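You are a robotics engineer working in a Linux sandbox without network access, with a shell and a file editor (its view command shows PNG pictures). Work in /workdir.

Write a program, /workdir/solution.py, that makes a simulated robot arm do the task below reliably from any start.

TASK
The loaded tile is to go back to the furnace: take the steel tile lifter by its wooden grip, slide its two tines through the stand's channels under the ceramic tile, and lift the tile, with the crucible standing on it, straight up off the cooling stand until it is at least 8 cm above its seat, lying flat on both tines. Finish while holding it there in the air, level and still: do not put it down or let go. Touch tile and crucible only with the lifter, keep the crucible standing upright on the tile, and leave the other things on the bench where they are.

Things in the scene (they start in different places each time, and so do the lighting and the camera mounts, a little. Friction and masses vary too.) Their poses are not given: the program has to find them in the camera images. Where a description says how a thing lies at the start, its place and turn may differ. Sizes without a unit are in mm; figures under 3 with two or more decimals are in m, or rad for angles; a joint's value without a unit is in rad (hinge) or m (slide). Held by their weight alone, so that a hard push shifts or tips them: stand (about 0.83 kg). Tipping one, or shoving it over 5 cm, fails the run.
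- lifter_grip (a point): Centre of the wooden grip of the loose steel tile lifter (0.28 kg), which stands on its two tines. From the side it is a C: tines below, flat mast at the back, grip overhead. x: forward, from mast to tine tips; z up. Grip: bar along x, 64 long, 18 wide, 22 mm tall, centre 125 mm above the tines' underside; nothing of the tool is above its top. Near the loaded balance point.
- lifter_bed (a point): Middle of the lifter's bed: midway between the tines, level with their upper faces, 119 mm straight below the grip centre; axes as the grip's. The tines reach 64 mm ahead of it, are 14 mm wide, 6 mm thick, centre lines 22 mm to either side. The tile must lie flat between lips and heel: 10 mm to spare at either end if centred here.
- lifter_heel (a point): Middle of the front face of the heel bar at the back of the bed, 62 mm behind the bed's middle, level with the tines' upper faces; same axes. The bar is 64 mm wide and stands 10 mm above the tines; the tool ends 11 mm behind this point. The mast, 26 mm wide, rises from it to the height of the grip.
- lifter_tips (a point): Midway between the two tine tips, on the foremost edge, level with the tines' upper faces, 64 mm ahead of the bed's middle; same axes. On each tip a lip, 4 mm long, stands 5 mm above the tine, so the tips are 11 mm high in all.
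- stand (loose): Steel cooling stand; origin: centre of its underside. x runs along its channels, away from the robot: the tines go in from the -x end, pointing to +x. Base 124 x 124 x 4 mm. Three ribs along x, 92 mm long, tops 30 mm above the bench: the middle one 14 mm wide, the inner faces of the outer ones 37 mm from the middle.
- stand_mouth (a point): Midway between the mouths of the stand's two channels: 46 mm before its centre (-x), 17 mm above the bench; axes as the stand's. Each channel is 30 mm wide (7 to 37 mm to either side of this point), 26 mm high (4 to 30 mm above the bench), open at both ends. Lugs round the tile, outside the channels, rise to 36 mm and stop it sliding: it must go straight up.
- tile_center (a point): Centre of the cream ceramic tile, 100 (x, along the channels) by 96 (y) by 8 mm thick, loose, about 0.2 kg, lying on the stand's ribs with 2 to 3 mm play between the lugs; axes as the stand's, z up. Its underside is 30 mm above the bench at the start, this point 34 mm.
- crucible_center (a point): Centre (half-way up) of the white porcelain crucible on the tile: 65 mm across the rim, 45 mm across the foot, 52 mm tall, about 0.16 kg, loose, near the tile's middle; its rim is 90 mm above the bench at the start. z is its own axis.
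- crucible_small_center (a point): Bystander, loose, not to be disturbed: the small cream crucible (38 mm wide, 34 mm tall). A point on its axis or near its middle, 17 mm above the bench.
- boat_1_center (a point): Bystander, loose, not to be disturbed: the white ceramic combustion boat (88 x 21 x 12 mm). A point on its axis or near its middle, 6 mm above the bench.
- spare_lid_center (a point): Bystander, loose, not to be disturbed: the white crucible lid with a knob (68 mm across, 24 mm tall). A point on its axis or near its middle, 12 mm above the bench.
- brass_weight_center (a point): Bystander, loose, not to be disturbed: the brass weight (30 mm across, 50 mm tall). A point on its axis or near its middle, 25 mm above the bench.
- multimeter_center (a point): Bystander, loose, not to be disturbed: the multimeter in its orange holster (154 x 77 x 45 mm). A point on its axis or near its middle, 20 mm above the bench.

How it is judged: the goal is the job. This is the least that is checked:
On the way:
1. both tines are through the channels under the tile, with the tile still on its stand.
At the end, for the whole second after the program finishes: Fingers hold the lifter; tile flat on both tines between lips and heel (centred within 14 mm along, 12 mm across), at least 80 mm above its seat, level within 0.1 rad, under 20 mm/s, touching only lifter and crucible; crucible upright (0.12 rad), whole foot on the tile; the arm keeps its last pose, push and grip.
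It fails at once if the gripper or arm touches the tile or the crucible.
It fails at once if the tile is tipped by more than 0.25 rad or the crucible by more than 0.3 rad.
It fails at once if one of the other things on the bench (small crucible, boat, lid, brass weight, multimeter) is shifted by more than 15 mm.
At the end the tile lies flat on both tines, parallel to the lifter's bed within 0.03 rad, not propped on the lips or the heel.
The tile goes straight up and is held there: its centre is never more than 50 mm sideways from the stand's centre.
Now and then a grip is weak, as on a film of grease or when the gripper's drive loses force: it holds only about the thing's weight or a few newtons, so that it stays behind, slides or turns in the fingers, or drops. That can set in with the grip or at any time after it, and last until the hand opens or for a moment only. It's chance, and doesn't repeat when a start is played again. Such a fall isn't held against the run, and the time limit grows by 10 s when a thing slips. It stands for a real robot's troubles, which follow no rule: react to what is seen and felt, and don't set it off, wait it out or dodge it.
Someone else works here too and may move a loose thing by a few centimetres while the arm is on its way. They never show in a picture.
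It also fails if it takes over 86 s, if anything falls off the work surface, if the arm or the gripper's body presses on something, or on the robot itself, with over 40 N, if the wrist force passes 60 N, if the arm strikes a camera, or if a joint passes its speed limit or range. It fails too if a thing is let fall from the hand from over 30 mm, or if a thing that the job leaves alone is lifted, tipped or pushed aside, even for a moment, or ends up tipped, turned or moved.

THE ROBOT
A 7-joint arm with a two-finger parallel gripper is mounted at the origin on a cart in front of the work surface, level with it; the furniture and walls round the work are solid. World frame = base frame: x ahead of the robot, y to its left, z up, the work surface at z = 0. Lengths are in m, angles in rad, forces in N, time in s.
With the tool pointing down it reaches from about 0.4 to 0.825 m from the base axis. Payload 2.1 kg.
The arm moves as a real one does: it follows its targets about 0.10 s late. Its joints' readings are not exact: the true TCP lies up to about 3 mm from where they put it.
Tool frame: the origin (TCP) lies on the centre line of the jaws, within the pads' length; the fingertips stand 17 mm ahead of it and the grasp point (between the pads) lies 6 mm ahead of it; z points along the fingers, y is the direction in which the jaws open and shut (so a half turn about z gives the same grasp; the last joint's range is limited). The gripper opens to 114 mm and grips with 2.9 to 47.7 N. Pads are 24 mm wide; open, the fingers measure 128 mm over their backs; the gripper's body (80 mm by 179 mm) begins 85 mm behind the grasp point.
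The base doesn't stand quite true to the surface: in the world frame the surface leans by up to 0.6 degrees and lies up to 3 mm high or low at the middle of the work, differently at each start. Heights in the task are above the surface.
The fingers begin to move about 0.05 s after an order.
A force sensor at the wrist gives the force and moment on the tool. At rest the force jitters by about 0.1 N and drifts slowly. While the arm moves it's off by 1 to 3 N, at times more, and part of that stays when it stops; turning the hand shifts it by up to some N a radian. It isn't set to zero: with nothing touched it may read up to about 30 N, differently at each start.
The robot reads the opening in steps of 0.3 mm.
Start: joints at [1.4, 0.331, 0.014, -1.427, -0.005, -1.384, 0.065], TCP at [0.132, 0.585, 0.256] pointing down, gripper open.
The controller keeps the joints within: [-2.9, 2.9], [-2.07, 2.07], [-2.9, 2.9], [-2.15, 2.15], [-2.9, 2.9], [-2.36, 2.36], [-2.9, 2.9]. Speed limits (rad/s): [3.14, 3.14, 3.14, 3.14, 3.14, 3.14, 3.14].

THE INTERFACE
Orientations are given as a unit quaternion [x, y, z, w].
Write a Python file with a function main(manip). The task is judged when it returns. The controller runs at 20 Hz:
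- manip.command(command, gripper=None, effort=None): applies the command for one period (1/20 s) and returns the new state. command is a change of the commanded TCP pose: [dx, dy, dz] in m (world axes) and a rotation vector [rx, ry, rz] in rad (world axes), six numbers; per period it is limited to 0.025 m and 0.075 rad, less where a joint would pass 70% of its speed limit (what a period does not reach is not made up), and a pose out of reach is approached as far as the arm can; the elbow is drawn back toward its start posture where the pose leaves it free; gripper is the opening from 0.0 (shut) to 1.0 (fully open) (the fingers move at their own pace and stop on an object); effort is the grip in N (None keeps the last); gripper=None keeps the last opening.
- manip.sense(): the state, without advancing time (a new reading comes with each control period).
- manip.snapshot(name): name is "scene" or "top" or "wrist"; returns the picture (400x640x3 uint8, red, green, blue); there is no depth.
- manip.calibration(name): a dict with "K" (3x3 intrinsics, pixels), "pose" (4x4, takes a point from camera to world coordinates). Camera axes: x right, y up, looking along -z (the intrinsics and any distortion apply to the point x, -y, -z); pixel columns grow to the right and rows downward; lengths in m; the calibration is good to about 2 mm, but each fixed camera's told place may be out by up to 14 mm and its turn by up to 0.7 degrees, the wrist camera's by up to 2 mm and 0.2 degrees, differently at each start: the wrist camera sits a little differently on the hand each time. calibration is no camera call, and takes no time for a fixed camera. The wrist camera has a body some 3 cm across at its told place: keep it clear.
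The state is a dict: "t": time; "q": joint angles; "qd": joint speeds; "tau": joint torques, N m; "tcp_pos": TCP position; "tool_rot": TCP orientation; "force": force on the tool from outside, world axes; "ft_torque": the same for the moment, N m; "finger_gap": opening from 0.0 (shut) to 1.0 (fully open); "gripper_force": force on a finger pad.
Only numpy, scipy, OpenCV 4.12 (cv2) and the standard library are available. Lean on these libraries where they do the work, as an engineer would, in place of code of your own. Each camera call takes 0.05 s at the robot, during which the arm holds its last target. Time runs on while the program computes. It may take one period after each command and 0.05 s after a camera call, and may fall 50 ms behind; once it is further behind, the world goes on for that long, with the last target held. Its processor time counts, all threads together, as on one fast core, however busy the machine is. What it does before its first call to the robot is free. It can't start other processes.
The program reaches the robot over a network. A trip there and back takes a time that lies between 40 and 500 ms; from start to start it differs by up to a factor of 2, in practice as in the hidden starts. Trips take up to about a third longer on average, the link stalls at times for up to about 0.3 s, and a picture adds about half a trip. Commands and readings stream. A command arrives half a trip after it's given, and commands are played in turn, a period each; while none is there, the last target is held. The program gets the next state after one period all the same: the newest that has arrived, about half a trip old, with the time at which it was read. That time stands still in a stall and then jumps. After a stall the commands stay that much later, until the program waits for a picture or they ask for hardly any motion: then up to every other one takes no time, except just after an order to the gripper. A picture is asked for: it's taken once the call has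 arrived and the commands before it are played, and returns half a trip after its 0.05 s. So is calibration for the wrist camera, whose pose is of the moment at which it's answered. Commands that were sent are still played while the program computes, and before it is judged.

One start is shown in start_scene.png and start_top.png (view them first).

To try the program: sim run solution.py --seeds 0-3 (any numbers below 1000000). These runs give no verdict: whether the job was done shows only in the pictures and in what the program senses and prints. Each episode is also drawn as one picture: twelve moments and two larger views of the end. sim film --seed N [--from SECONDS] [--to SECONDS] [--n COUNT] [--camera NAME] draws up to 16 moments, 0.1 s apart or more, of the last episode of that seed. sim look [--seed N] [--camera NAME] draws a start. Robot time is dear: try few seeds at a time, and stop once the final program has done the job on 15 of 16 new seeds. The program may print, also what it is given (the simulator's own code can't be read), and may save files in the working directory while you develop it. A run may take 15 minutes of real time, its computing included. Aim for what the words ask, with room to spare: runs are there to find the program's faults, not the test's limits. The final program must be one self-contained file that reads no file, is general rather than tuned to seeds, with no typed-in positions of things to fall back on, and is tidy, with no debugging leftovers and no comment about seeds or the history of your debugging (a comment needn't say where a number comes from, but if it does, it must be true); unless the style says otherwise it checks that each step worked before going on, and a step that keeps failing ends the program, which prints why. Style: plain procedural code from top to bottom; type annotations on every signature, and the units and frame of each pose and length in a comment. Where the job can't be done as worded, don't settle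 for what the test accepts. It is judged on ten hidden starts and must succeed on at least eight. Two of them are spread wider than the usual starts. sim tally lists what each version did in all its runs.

View /workdir/start_scene.png

View /workdir/start_top.png

```bash
cd /workdir; ls -la; sim --help; sim run --help; sim look --help; sim film --help; nproc; python3 -V
```

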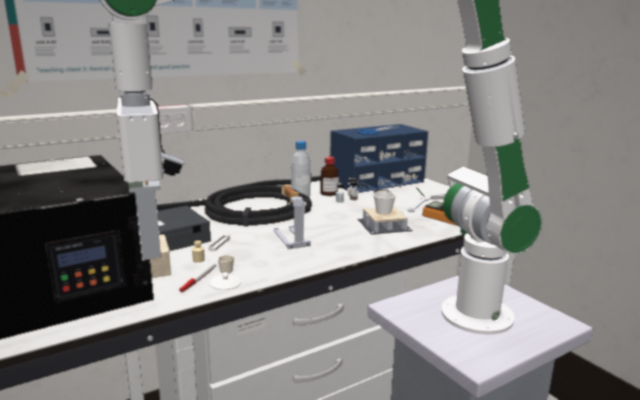

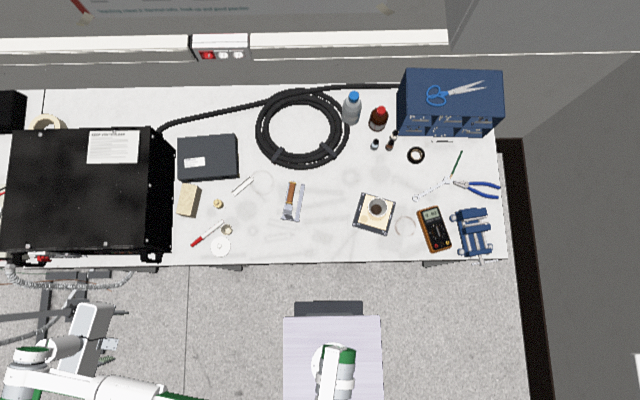

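```text
total 692
drwxr-xr-x  3 agent agent   4096 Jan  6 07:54 .
drwxr-xr-x 23 root  root    4096 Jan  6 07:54 ..
drwxr-xr-x  2 agent agent   4096 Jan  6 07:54 pics
-rw-r--r--  1 agent agent 259374 Jan  1  1970 start_scene.png
-rw-r--r--  1 agent agent 433178 Jan  1  1970 start_top.png
usage: sim [-h] {run,look,film,tally} ...

positional arguments:
  {run,look,film,tally}

options:
  -h, --help            show this help message and exit
usage: sim run [-h] [--seeds SEEDS] [--film] program

positional arguments:
  program

options:
  -h, --help     show this help message and exit
  --seeds SEEDS
  --film
usage: sim look [-h] [--seed SEED] [--camera CAMERA]

options:
  -h, --help       show this help message and exit
  --seed SEED
  --camera CAMERA
usage: sim film [-h] [--seed SEED] [--from START] [--to STOP] [--n N]
                [--camera CAMERA]

options:
  -h, --help       show this help message and exit
  --seed SEED
  --from START
  --to STOP
  --n N
  --camera CAMERA
4
Python 3.13.15
```

```bash
cd /workdir; for s in 0 1 2 3 4 5 6 7; do sim look --seed $s --camera top; done; sim look --seed 0 --camera wrist; sim look --seed 0; ls pics; sim tally
```

```text
picture: /workdir/pics/look_1.png
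picture: /workdir/pics/look_2.png
picture: /workdir/pics/look_3.png
picture: /workdir/pics/look_4.png
picture: /workdir/pics/look_5.png
picture: /workdir/pics/look_6.png
picture: /workdir/pics/look_7.png
picture: /workdir/pics/look_8.png
picture: /workdir/pics/look_9.png
picture: /workdir/pics/look_10.png
look_1.png
look_10.png
look_2.png
look_3.png
look_4.png
look_5.png
look_6.png
look_7.png
look_8.png
look_9.png
no runs yet
```

```bash
cd /workdir; python3 -c "
import cv2,numpy as np
I=[cv2.imread(f'pics/look_{i}.png') for i in range(1,11)]
print([i.shape for i in I])
I=[cv2.resize(i,(640,400)) for i in I]
cv2.imwrite('m.png',np.vstack([np.hstack(I[i:i+2]) for i in range(0,10,2)]))"
```

View /workdir/m.png

```text
[(400, 640, 3), (400, 640, 3), (400, 640, 3), (400, 640, 3), (400, 640, 3), (400, 640, 3), (400, 640, 3), (400, 640, 3), (400, 640, 3), (400, 640, 3)]
```

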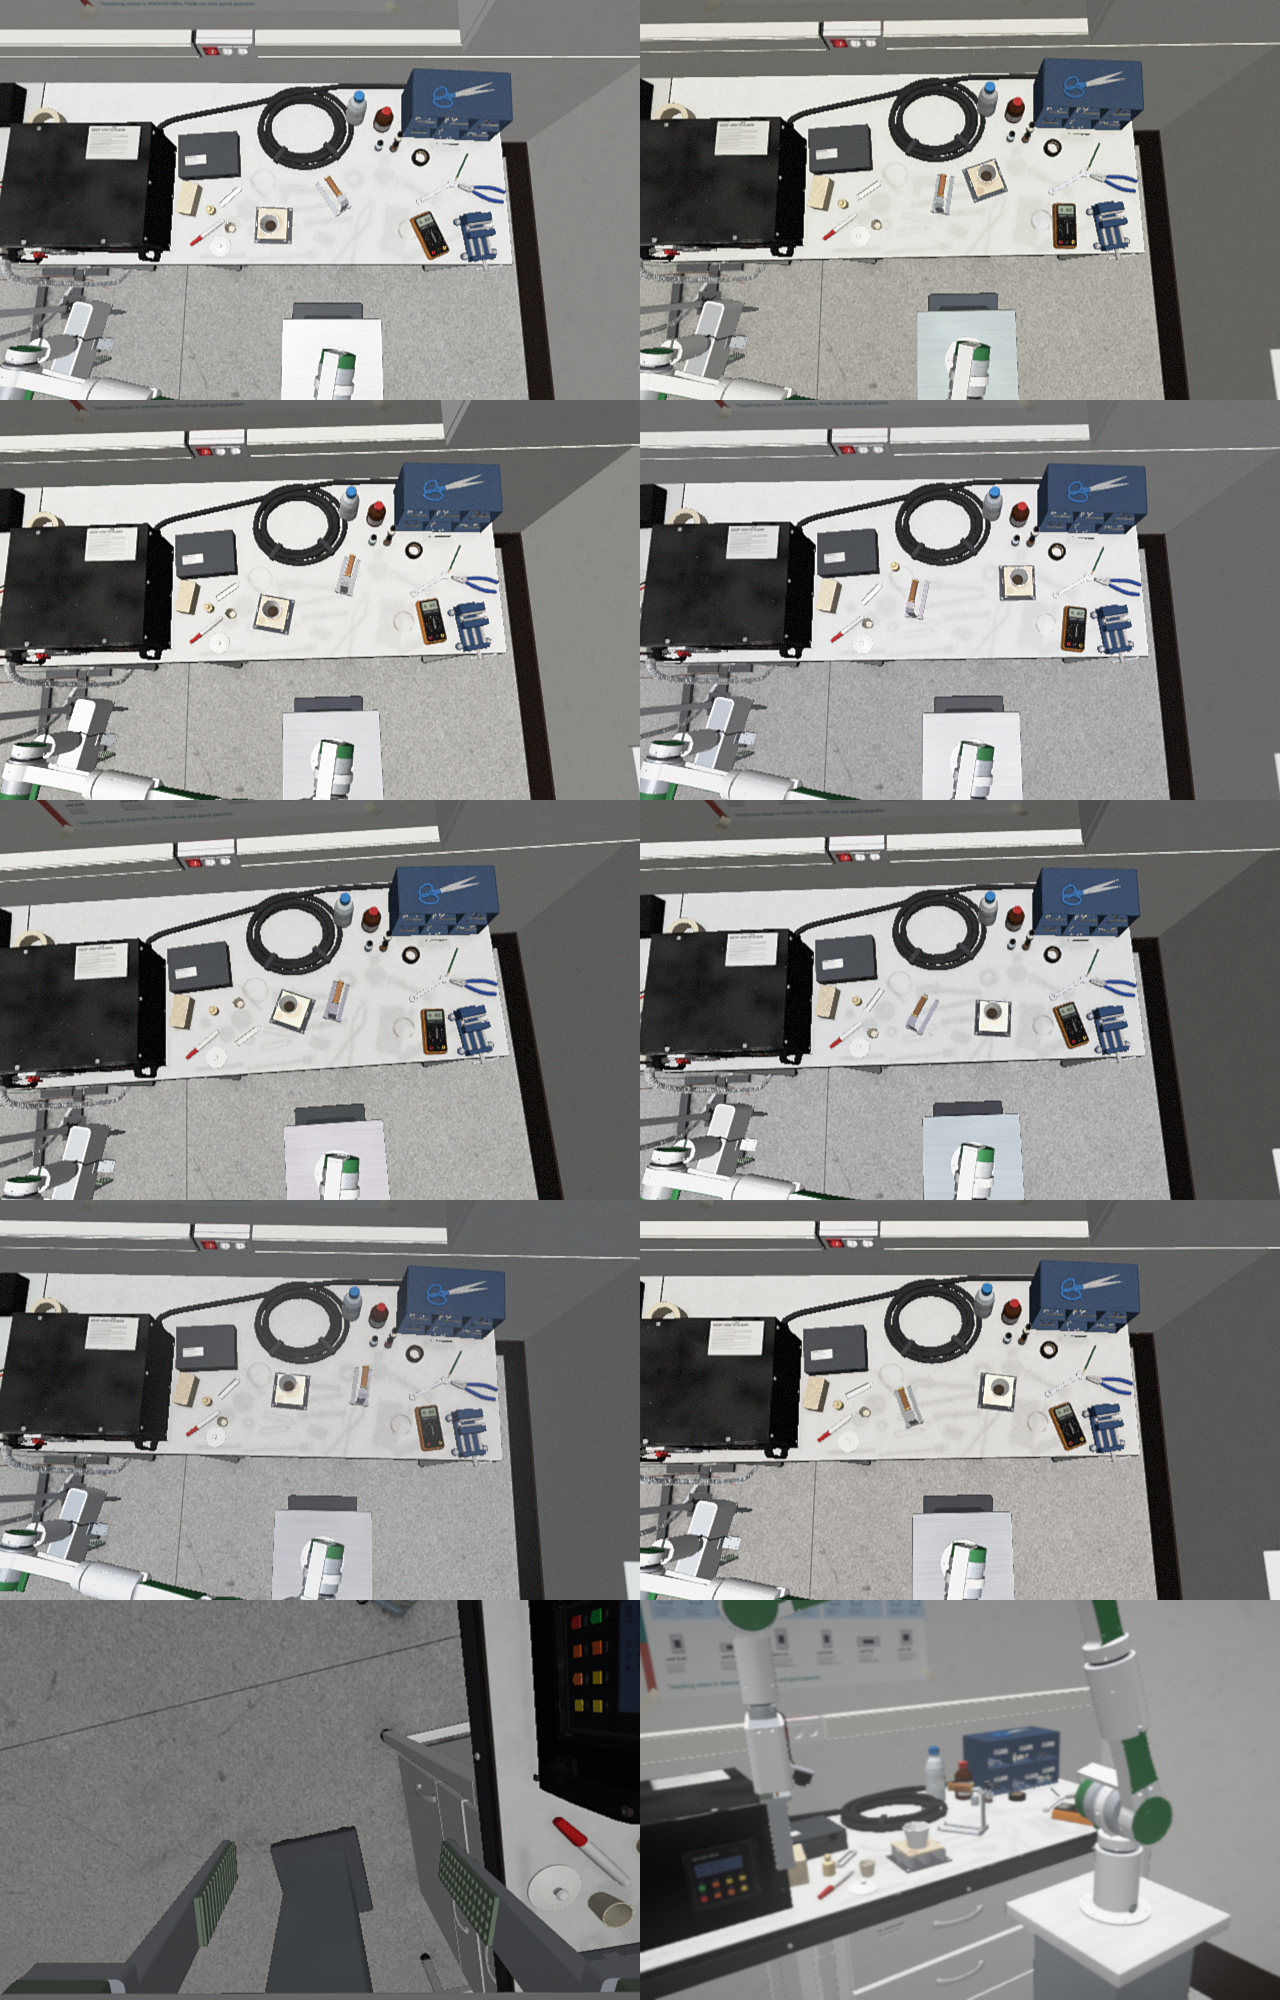

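```bash
cd /workdir; mkdir -p d; cat > p0.py <<'E'
import numpy as np, cv2
np.set_printoptions(precision=4,suppress=True)
def main(m):
    s=m.sense(); print(s)
    for c in ['top','scene','wrist']:
        print(c,m.calibration(c), m.sense()['t'])
    for i in range(5): s=m.command([0]*6); print(s['t'])
    m.snapshot('top'); print(m.sense()['t'])
    for i in range(5): s=m.command([0]*6); print(s['t'])
E
sim run p0.py --seeds 0
```

```text
seed 0: ran (2.36 s)
  peaks (forces smoothed over 0.04 s; joint_speed as a share of its limit): {'wrist_N': 0.16, 'joint_speed': 0.0}
  printed:
    {'t': 0.0, 'q': array([ 1.3996,  0.3347,  0.0173, -1.4315, -0.0001, -1.3803,  0.0655]), 'qd': array([-0.0019,  0.0036, -0.0006, -0.0047,  0.0047,  0.0018,  0.0004]), 'tau': array([ -0.048 , -19.2965,  -0.8446,  10.0486,  -0.4293,  -0.0321,
             0.0677]), 'tcp_pos': array([0.129 , 0.5856, 0.2509]), 'tool_rot': array([ 0.7805,  0.6251, -0.0037, -0.0004]), 'force': array([  4.18  ,   7.8947, -13.2148]), 'ft_torque': array([ 0.2084, -0.2586, -0.0899]), 'gripper_force': 0.0, 'finger_gap': 1.0000176149374669}
    top {'K': array([[413.6855,   0.    , 320.5826],
           [  0.    , 413.6855, 197.9148],
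           [  0.    ,   0.    ,   1.    ]]), 'pose': array([[-0.0102,  0.9793, -0.2022,  0.2693],
           [-0.9999, -0.011 , -0.003 ,  0.0298],
           [-0.0052,  0.2021,  0.9793,  1.3916],
           [ 0.    ,  0.    ,  0.    ,  1.    ]])} 0.0
    scene {'K': array([[531.6746,   0.    , 328.9572],
           [  0.    , 531.6746, 202.5809],
           [  0.    ,   0.    ,   1.    ]]), 'pose': array([[-0.5659,  0.2426, -0.788 , -0.6311],
           [-0.8238, -0.2053,  0.5284,  0.7493],
           [-0.0335,  0.9482,  0.316 ,  0.5425],
           [ 0.    ,  0.    ,  0.    ,  1.    ]])} 0.0
    wrist {'K': array([[345.8485,   0.    , 317.6536],
           [  0.    , 345.8485, 202.1828],
           [  0.    ,   0.    ,   1.    ]]), 'pose': array([[ 0.9761,  0.2068,  0.0667,  0.1381],
           [-0.2172,  0.9361,  0.2765,  0.6691],
           [-0.0052, -0.2844,  0.9587,  0.4134],
           [ 0.    ,  0.    ,  0.    ,  1.    ]])} 0.0917
    0.1333
    0.1833
    0.225
    0.2667
    0.3333
    0.625
    0.7
    0.7167
    0.8
    0.8417
    0.8833
seed 0 drawn, picture: /workdir/pics/film_1_0.png
1 run
```

```bash
cd /workdir; cat > p1.py <<'E'
import numpy as np, cv2, pickle, time
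from scipy.spatial.transform import Rotation as Ro
np.set_printoptions(precision=4,suppress=True)
def down(yaw): return Ro.from_euler('z',yaw)*Ro.from_euler('x',np.pi)
def hold(m,n):
    for i in range(n): s=m.command([0]*6)
    return s
def move(m,p,R,v=0.35,w=1.0,settle=10):
    s=m.sense(); d=np.array(p)-s['tcp_pos']; r=(R*Ro.from_quat(s['tool_rot']).inv()).as_rotvec()
    n=int(max(np.linalg.norm(d)/v*1.5,np.linalg.norm(r)/w*1.5,0.3)*20)+1
    u=np.linspace(0,1,n+1); u=np.diff(u*u*(3-2*u))
    for k in u: m.command(list(d*k)+list(r*k))
    s=hold(m,settle); print('mv',s['t'],s['tcp_pos']-p,(R*Ro.from_quat(s['tool_rot']).inv()).as_rotvec(),s['q'],s['force'])
def main(m):
    L=[]
    def snap(c):
        im=m.snapshot(c); cal=m.calibration(c); s=m.sense(); L.append((c,im,cal,s))
        if c=='wrist':
            T=np.eye(4);T[:3,:3]=Ro.from_quat(s['tool_rot']).as_matrix();T[:3,3]=s['tcp_pos']
            X=np.linalg.inv(T)@cal['pose']; print(X[:3,3],Ro.from_matrix(X[:3,:3]).as_rotvec())
    snap('top');snap('scene');snap('wrist')
    move(m,[0.25,0.45,0.36],down(0.9),settle=8)
    move(m,[0.52,0.0,0.36],down(0)); snap('wrist')
    for y in (0.12,-0.08):
        move(m,[0.52,y,0.22],down(0)); snap('wrist')
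        move(m,[0.50,y,0.17],down(0)); snap('wrist')
    move(m,[0.38,0,0.17],down(0)); snap('wrist')
    move(m,[0.33,0,0.17],down(0)); snap('wrist')
    pickle.dump(L,open('d/p1_%d.pkl'%int(L[0][2]['K'][0,0]*1000),'wb'))
E
sim run p1.py --seeds 0-1; ls d; python3 -c "
import pickle,glob,cv2,numpy as np
for j,f in enumerate(sorted(glob.glob('d/p1*'))):
    L=pickle.load(open(f,'rb')); I=[l[1][...,::-1] for l in L[3:9]]
    cv2.imwrite(f'm{j}.png',np.vstack([np.hstack(I[i:i+2]) for i in range(0,6,2)]))"
```

View /workdir/m0.png

View /workdir/m1.png

```text
seed 0: ran (16.32 s)
  peaks (forces smoothed over 0.04 s; joint_speed as a share of its limit): {'wrist_N': 1.38, 'joint_speed': 0.29}
  printed:
    [ 0.0826 -0.0102 -0.1629] [2.0708 2.0682 0.2947]
    mv 2.35 [ 0.0021 -0.0004  0.0042] [0.0007 0.0055 0.0029] [ 1.2415  0.1503 -0.1243 -1.4158  0.0133 -1.5748  0.2215] [  7.9775   6.2285 -13.7204]
    mv 5.1083 [ 0.0014  0.0007 -0.0005] [ 0.0012  0.0009 -0.0027] [ 0.3855  0.214  -0.3829 -1.3732  0.0783 -1.5686  0.0078] [ 10.231   -0.1445 -13.7326]
    [ 0.0826 -0.0102 -0.1629] [2.0708 2.0682 0.2948]
    mv 6.8917 [-0.0004  0.0003  0.0002] [-0.0002  0.0003  0.0003] [ 0.4589  0.2483 -0.1952 -1.6284  0.0501 -1.2693  0.255 ] [ 10.7888   0.1076 -12.7935]
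    [ 0.0826 -0.0102 -0.1629] [2.0708 2.0682 0.2947]
    mv 8.2083 [0.001  0.0007 0.0012] [-0.0018  0.0048 -0.001 ] [ 0.4438  0.2392 -0.1591 -1.7528  0.0415 -1.1477  0.2713] [ 10.3924   0.2704 -12.9878]
    [ 0.0826 -0.0102 -0.1629] [2.0708 2.0682 0.2947]
    mv 10.125 [-0.0006  0.0019 -0.0001] [-0.0018 -0.0006 -0.0013] [ 0.0992  0.2361 -0.2131 -1.6456  0.0536 -1.2662 -0.1256] [ 11.3819   1.5673 -13.7986]
    [ 0.0826 -0.0102 -0.1629] [2.0708 2.0682 0.2948]
    mv 11.4667 [ 0.0011 -0.0002  0.0012] [ 0.0002  0.0057 -0.0001] [ 0.0679  0.2269 -0.1786 -1.7693  0.0444 -1.1435 -0.1246] [ 11.0952  -0.0717 -13.8069]
    [ 0.0826 -0.0102 -0.1629] [2.0708 2.0682 0.2947]
    mv 13.125 [ 0.0007 -0.0014  0.0003] [-0.0006  0.0034  0.004 ] [ 0.2174 -0.0471 -0.1188 -2.0623 -0.0059 -1.1226  0.1053] [ 10.6118   0.1232 -12.6825]
    [ 0.0826 -0.0102 -0.1629] [2.0708 2.0682 0.2947]
    mv 14.4833 [ 0.0003  0.0004 -0.0009] [ 0.0001 -0.0004 -0.001 ] [ 0.3959 -0.1476 -0.2483 -2.1455 -0.0398 -1.1399  0.1658] [ 11.3604   0.391  -13.1899]
    [ 0.0826 -0.0102 -0.1629] [2.0708 2.0681 0.2947]
seed 1: ran (18.71 s)
  peaks (forces smoothed over 0.04 s; joint_speed as a share of its limit): {'wrist_N': 1.44, 'joint_speed': 0.32}
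  printed:
    [ 0.0826 -0.0102 -0.1629] [2.0707 2.0682 0.2947]
    mv 2.8917 [ 0.0069 -0.0051  0.0026] [0.004  0.0053 0.0127] [ 1.2405  0.1507 -0.1365 -1.4196  0.0139 -1.574   0.2182] [-0.932  -8.4482 -2.7298]
    mv 5.625 [-0.0036  0.0015 -0.0005] [-0.0015 -0.     -0.0089] [ 0.4026  0.207  -0.3993 -1.3823  0.0815 -1.5682  0.0018] [-6.5066 -6.9671 -3.4253]
    [ 0.0826 -0.0102 -0.1629] [2.0708 2.0682 0.2947]
    mv 7.6583 [-0.0003  0.0006  0.0008] [-0.0008  0.0013  0.0005] [ 0.4652  0.2489 -0.2023 -1.6269  0.0523 -1.2695  0.254 ] [-6.144  -7.5755 -3.0623]
    [ 0.0826 -0.0102 -0.1629] [2.0708 2.0682 0.2947]
    mv 9.275 [-0.0007  0.      0.0005] [ 0.0003 -0.0016 -0.0008] [ 0.4473  0.2415 -0.1637 -1.7521  0.0428 -1.1531  0.27  ] [-5.9741 -6.8788 -3.3901]
    [ 0.0826 -0.0102 -0.1629] [2.0708 2.0682 0.2948]
    mv 11.45 [-0.0007 -0.001   0.    ] [-0.001   0.0019 -0.0008] [ 0.0991  0.236  -0.219  -1.6458  0.0545 -1.2638 -0.1312] [-5.6957 -7.5094 -3.6475]
    [ 0.0826 -0.0102 -0.1629] [2.0708 2.0682 0.2948]
    mv 13.025 [-0.0007 -0.0001  0.0007] [-0.0004 -0.001   0.    ] [ 0.0695  0.2284 -0.1806 -1.769   0.0449 -1.1493 -0.1249] [-6.136  -7.3266 -2.9811]
    [ 0.0826 -0.0102 -0.1629] [2.0708 2.0682 0.2947]
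    mv 14.95 [-0.0004 -0.0011  0.0004] [-0.0001 -0.0002  0.006 ] [ 0.2182 -0.047  -0.1186 -2.0622 -0.006  -1.1263  0.1084] [-6.2215 -7.376  -3.6058]
    [ 0.0826 -0.0102 -0.1629] [2.0708 2.0682 0.2947]
    mv 16.5833 [-0.0011  0.0007 -0.0007] [ 0.0005 -0.0044 -0.0016] [ 0.3966 -0.1482 -0.2475 -2.1457 -0.0395 -1.1443  0.1667] [-5.8558 -7.193  -3.5662]
    [ 0.0826 -0.0102 -0.1629] [2.0708 2.0682 0.2947]
seed 0 drawn, picture: /workdir/pics/film_3_0.png
seed 1 drawn, picture: /workdir/pics/film_3_1.png
2 run
p1_413685.pkl
```

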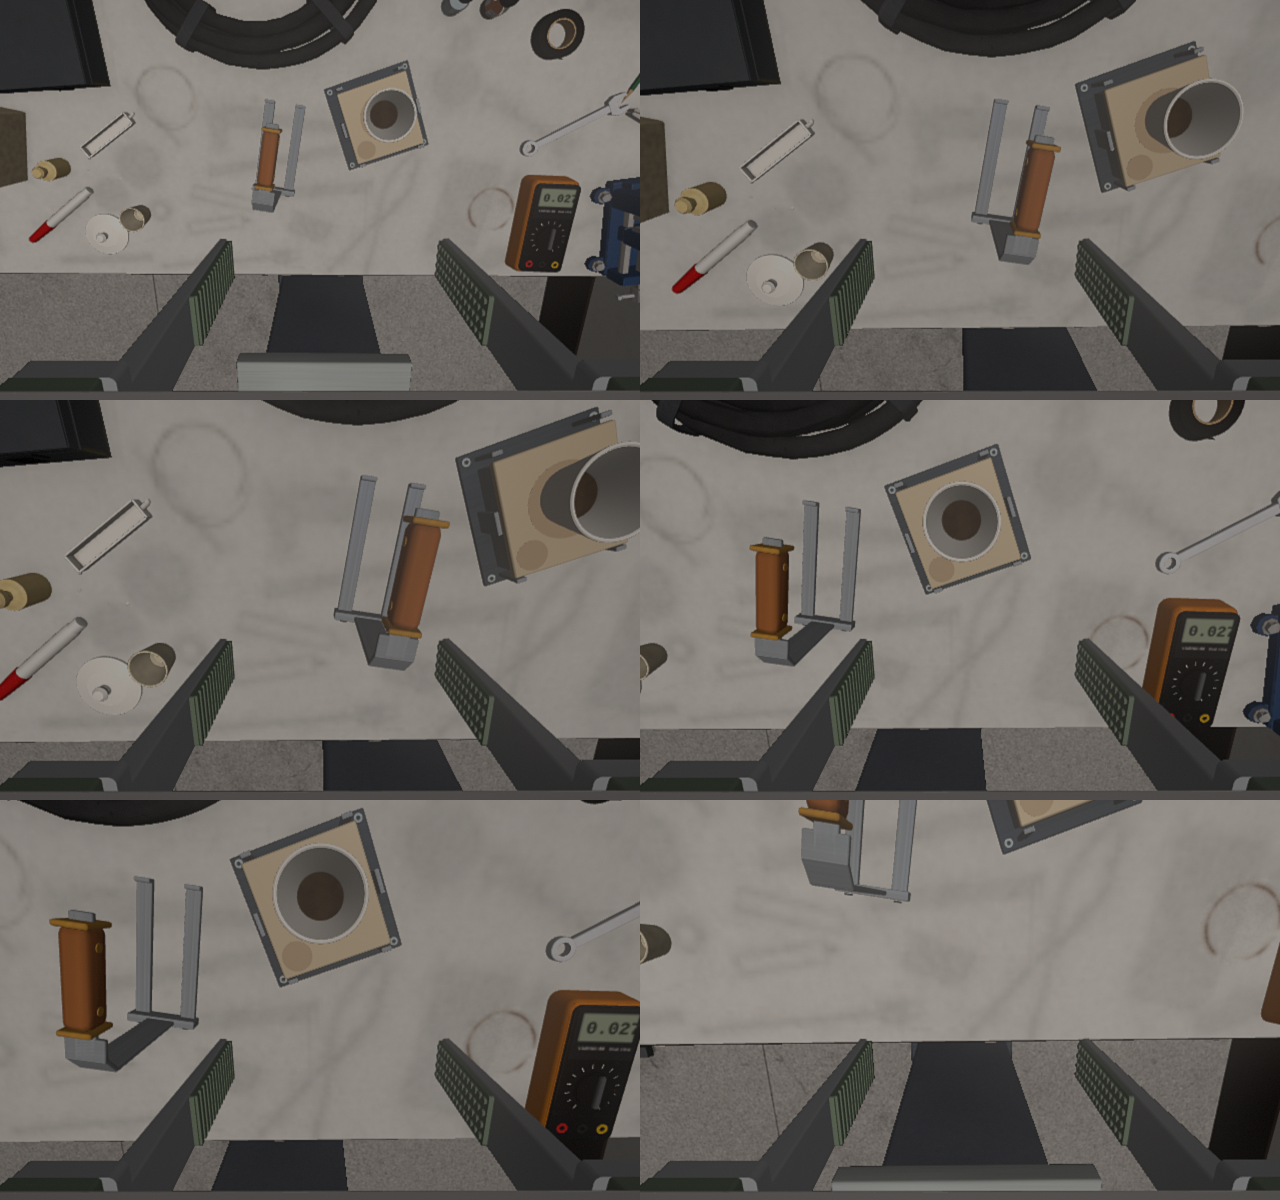

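```text
The path /workdir/m1.png does not exist. Please provide a valid path.
```

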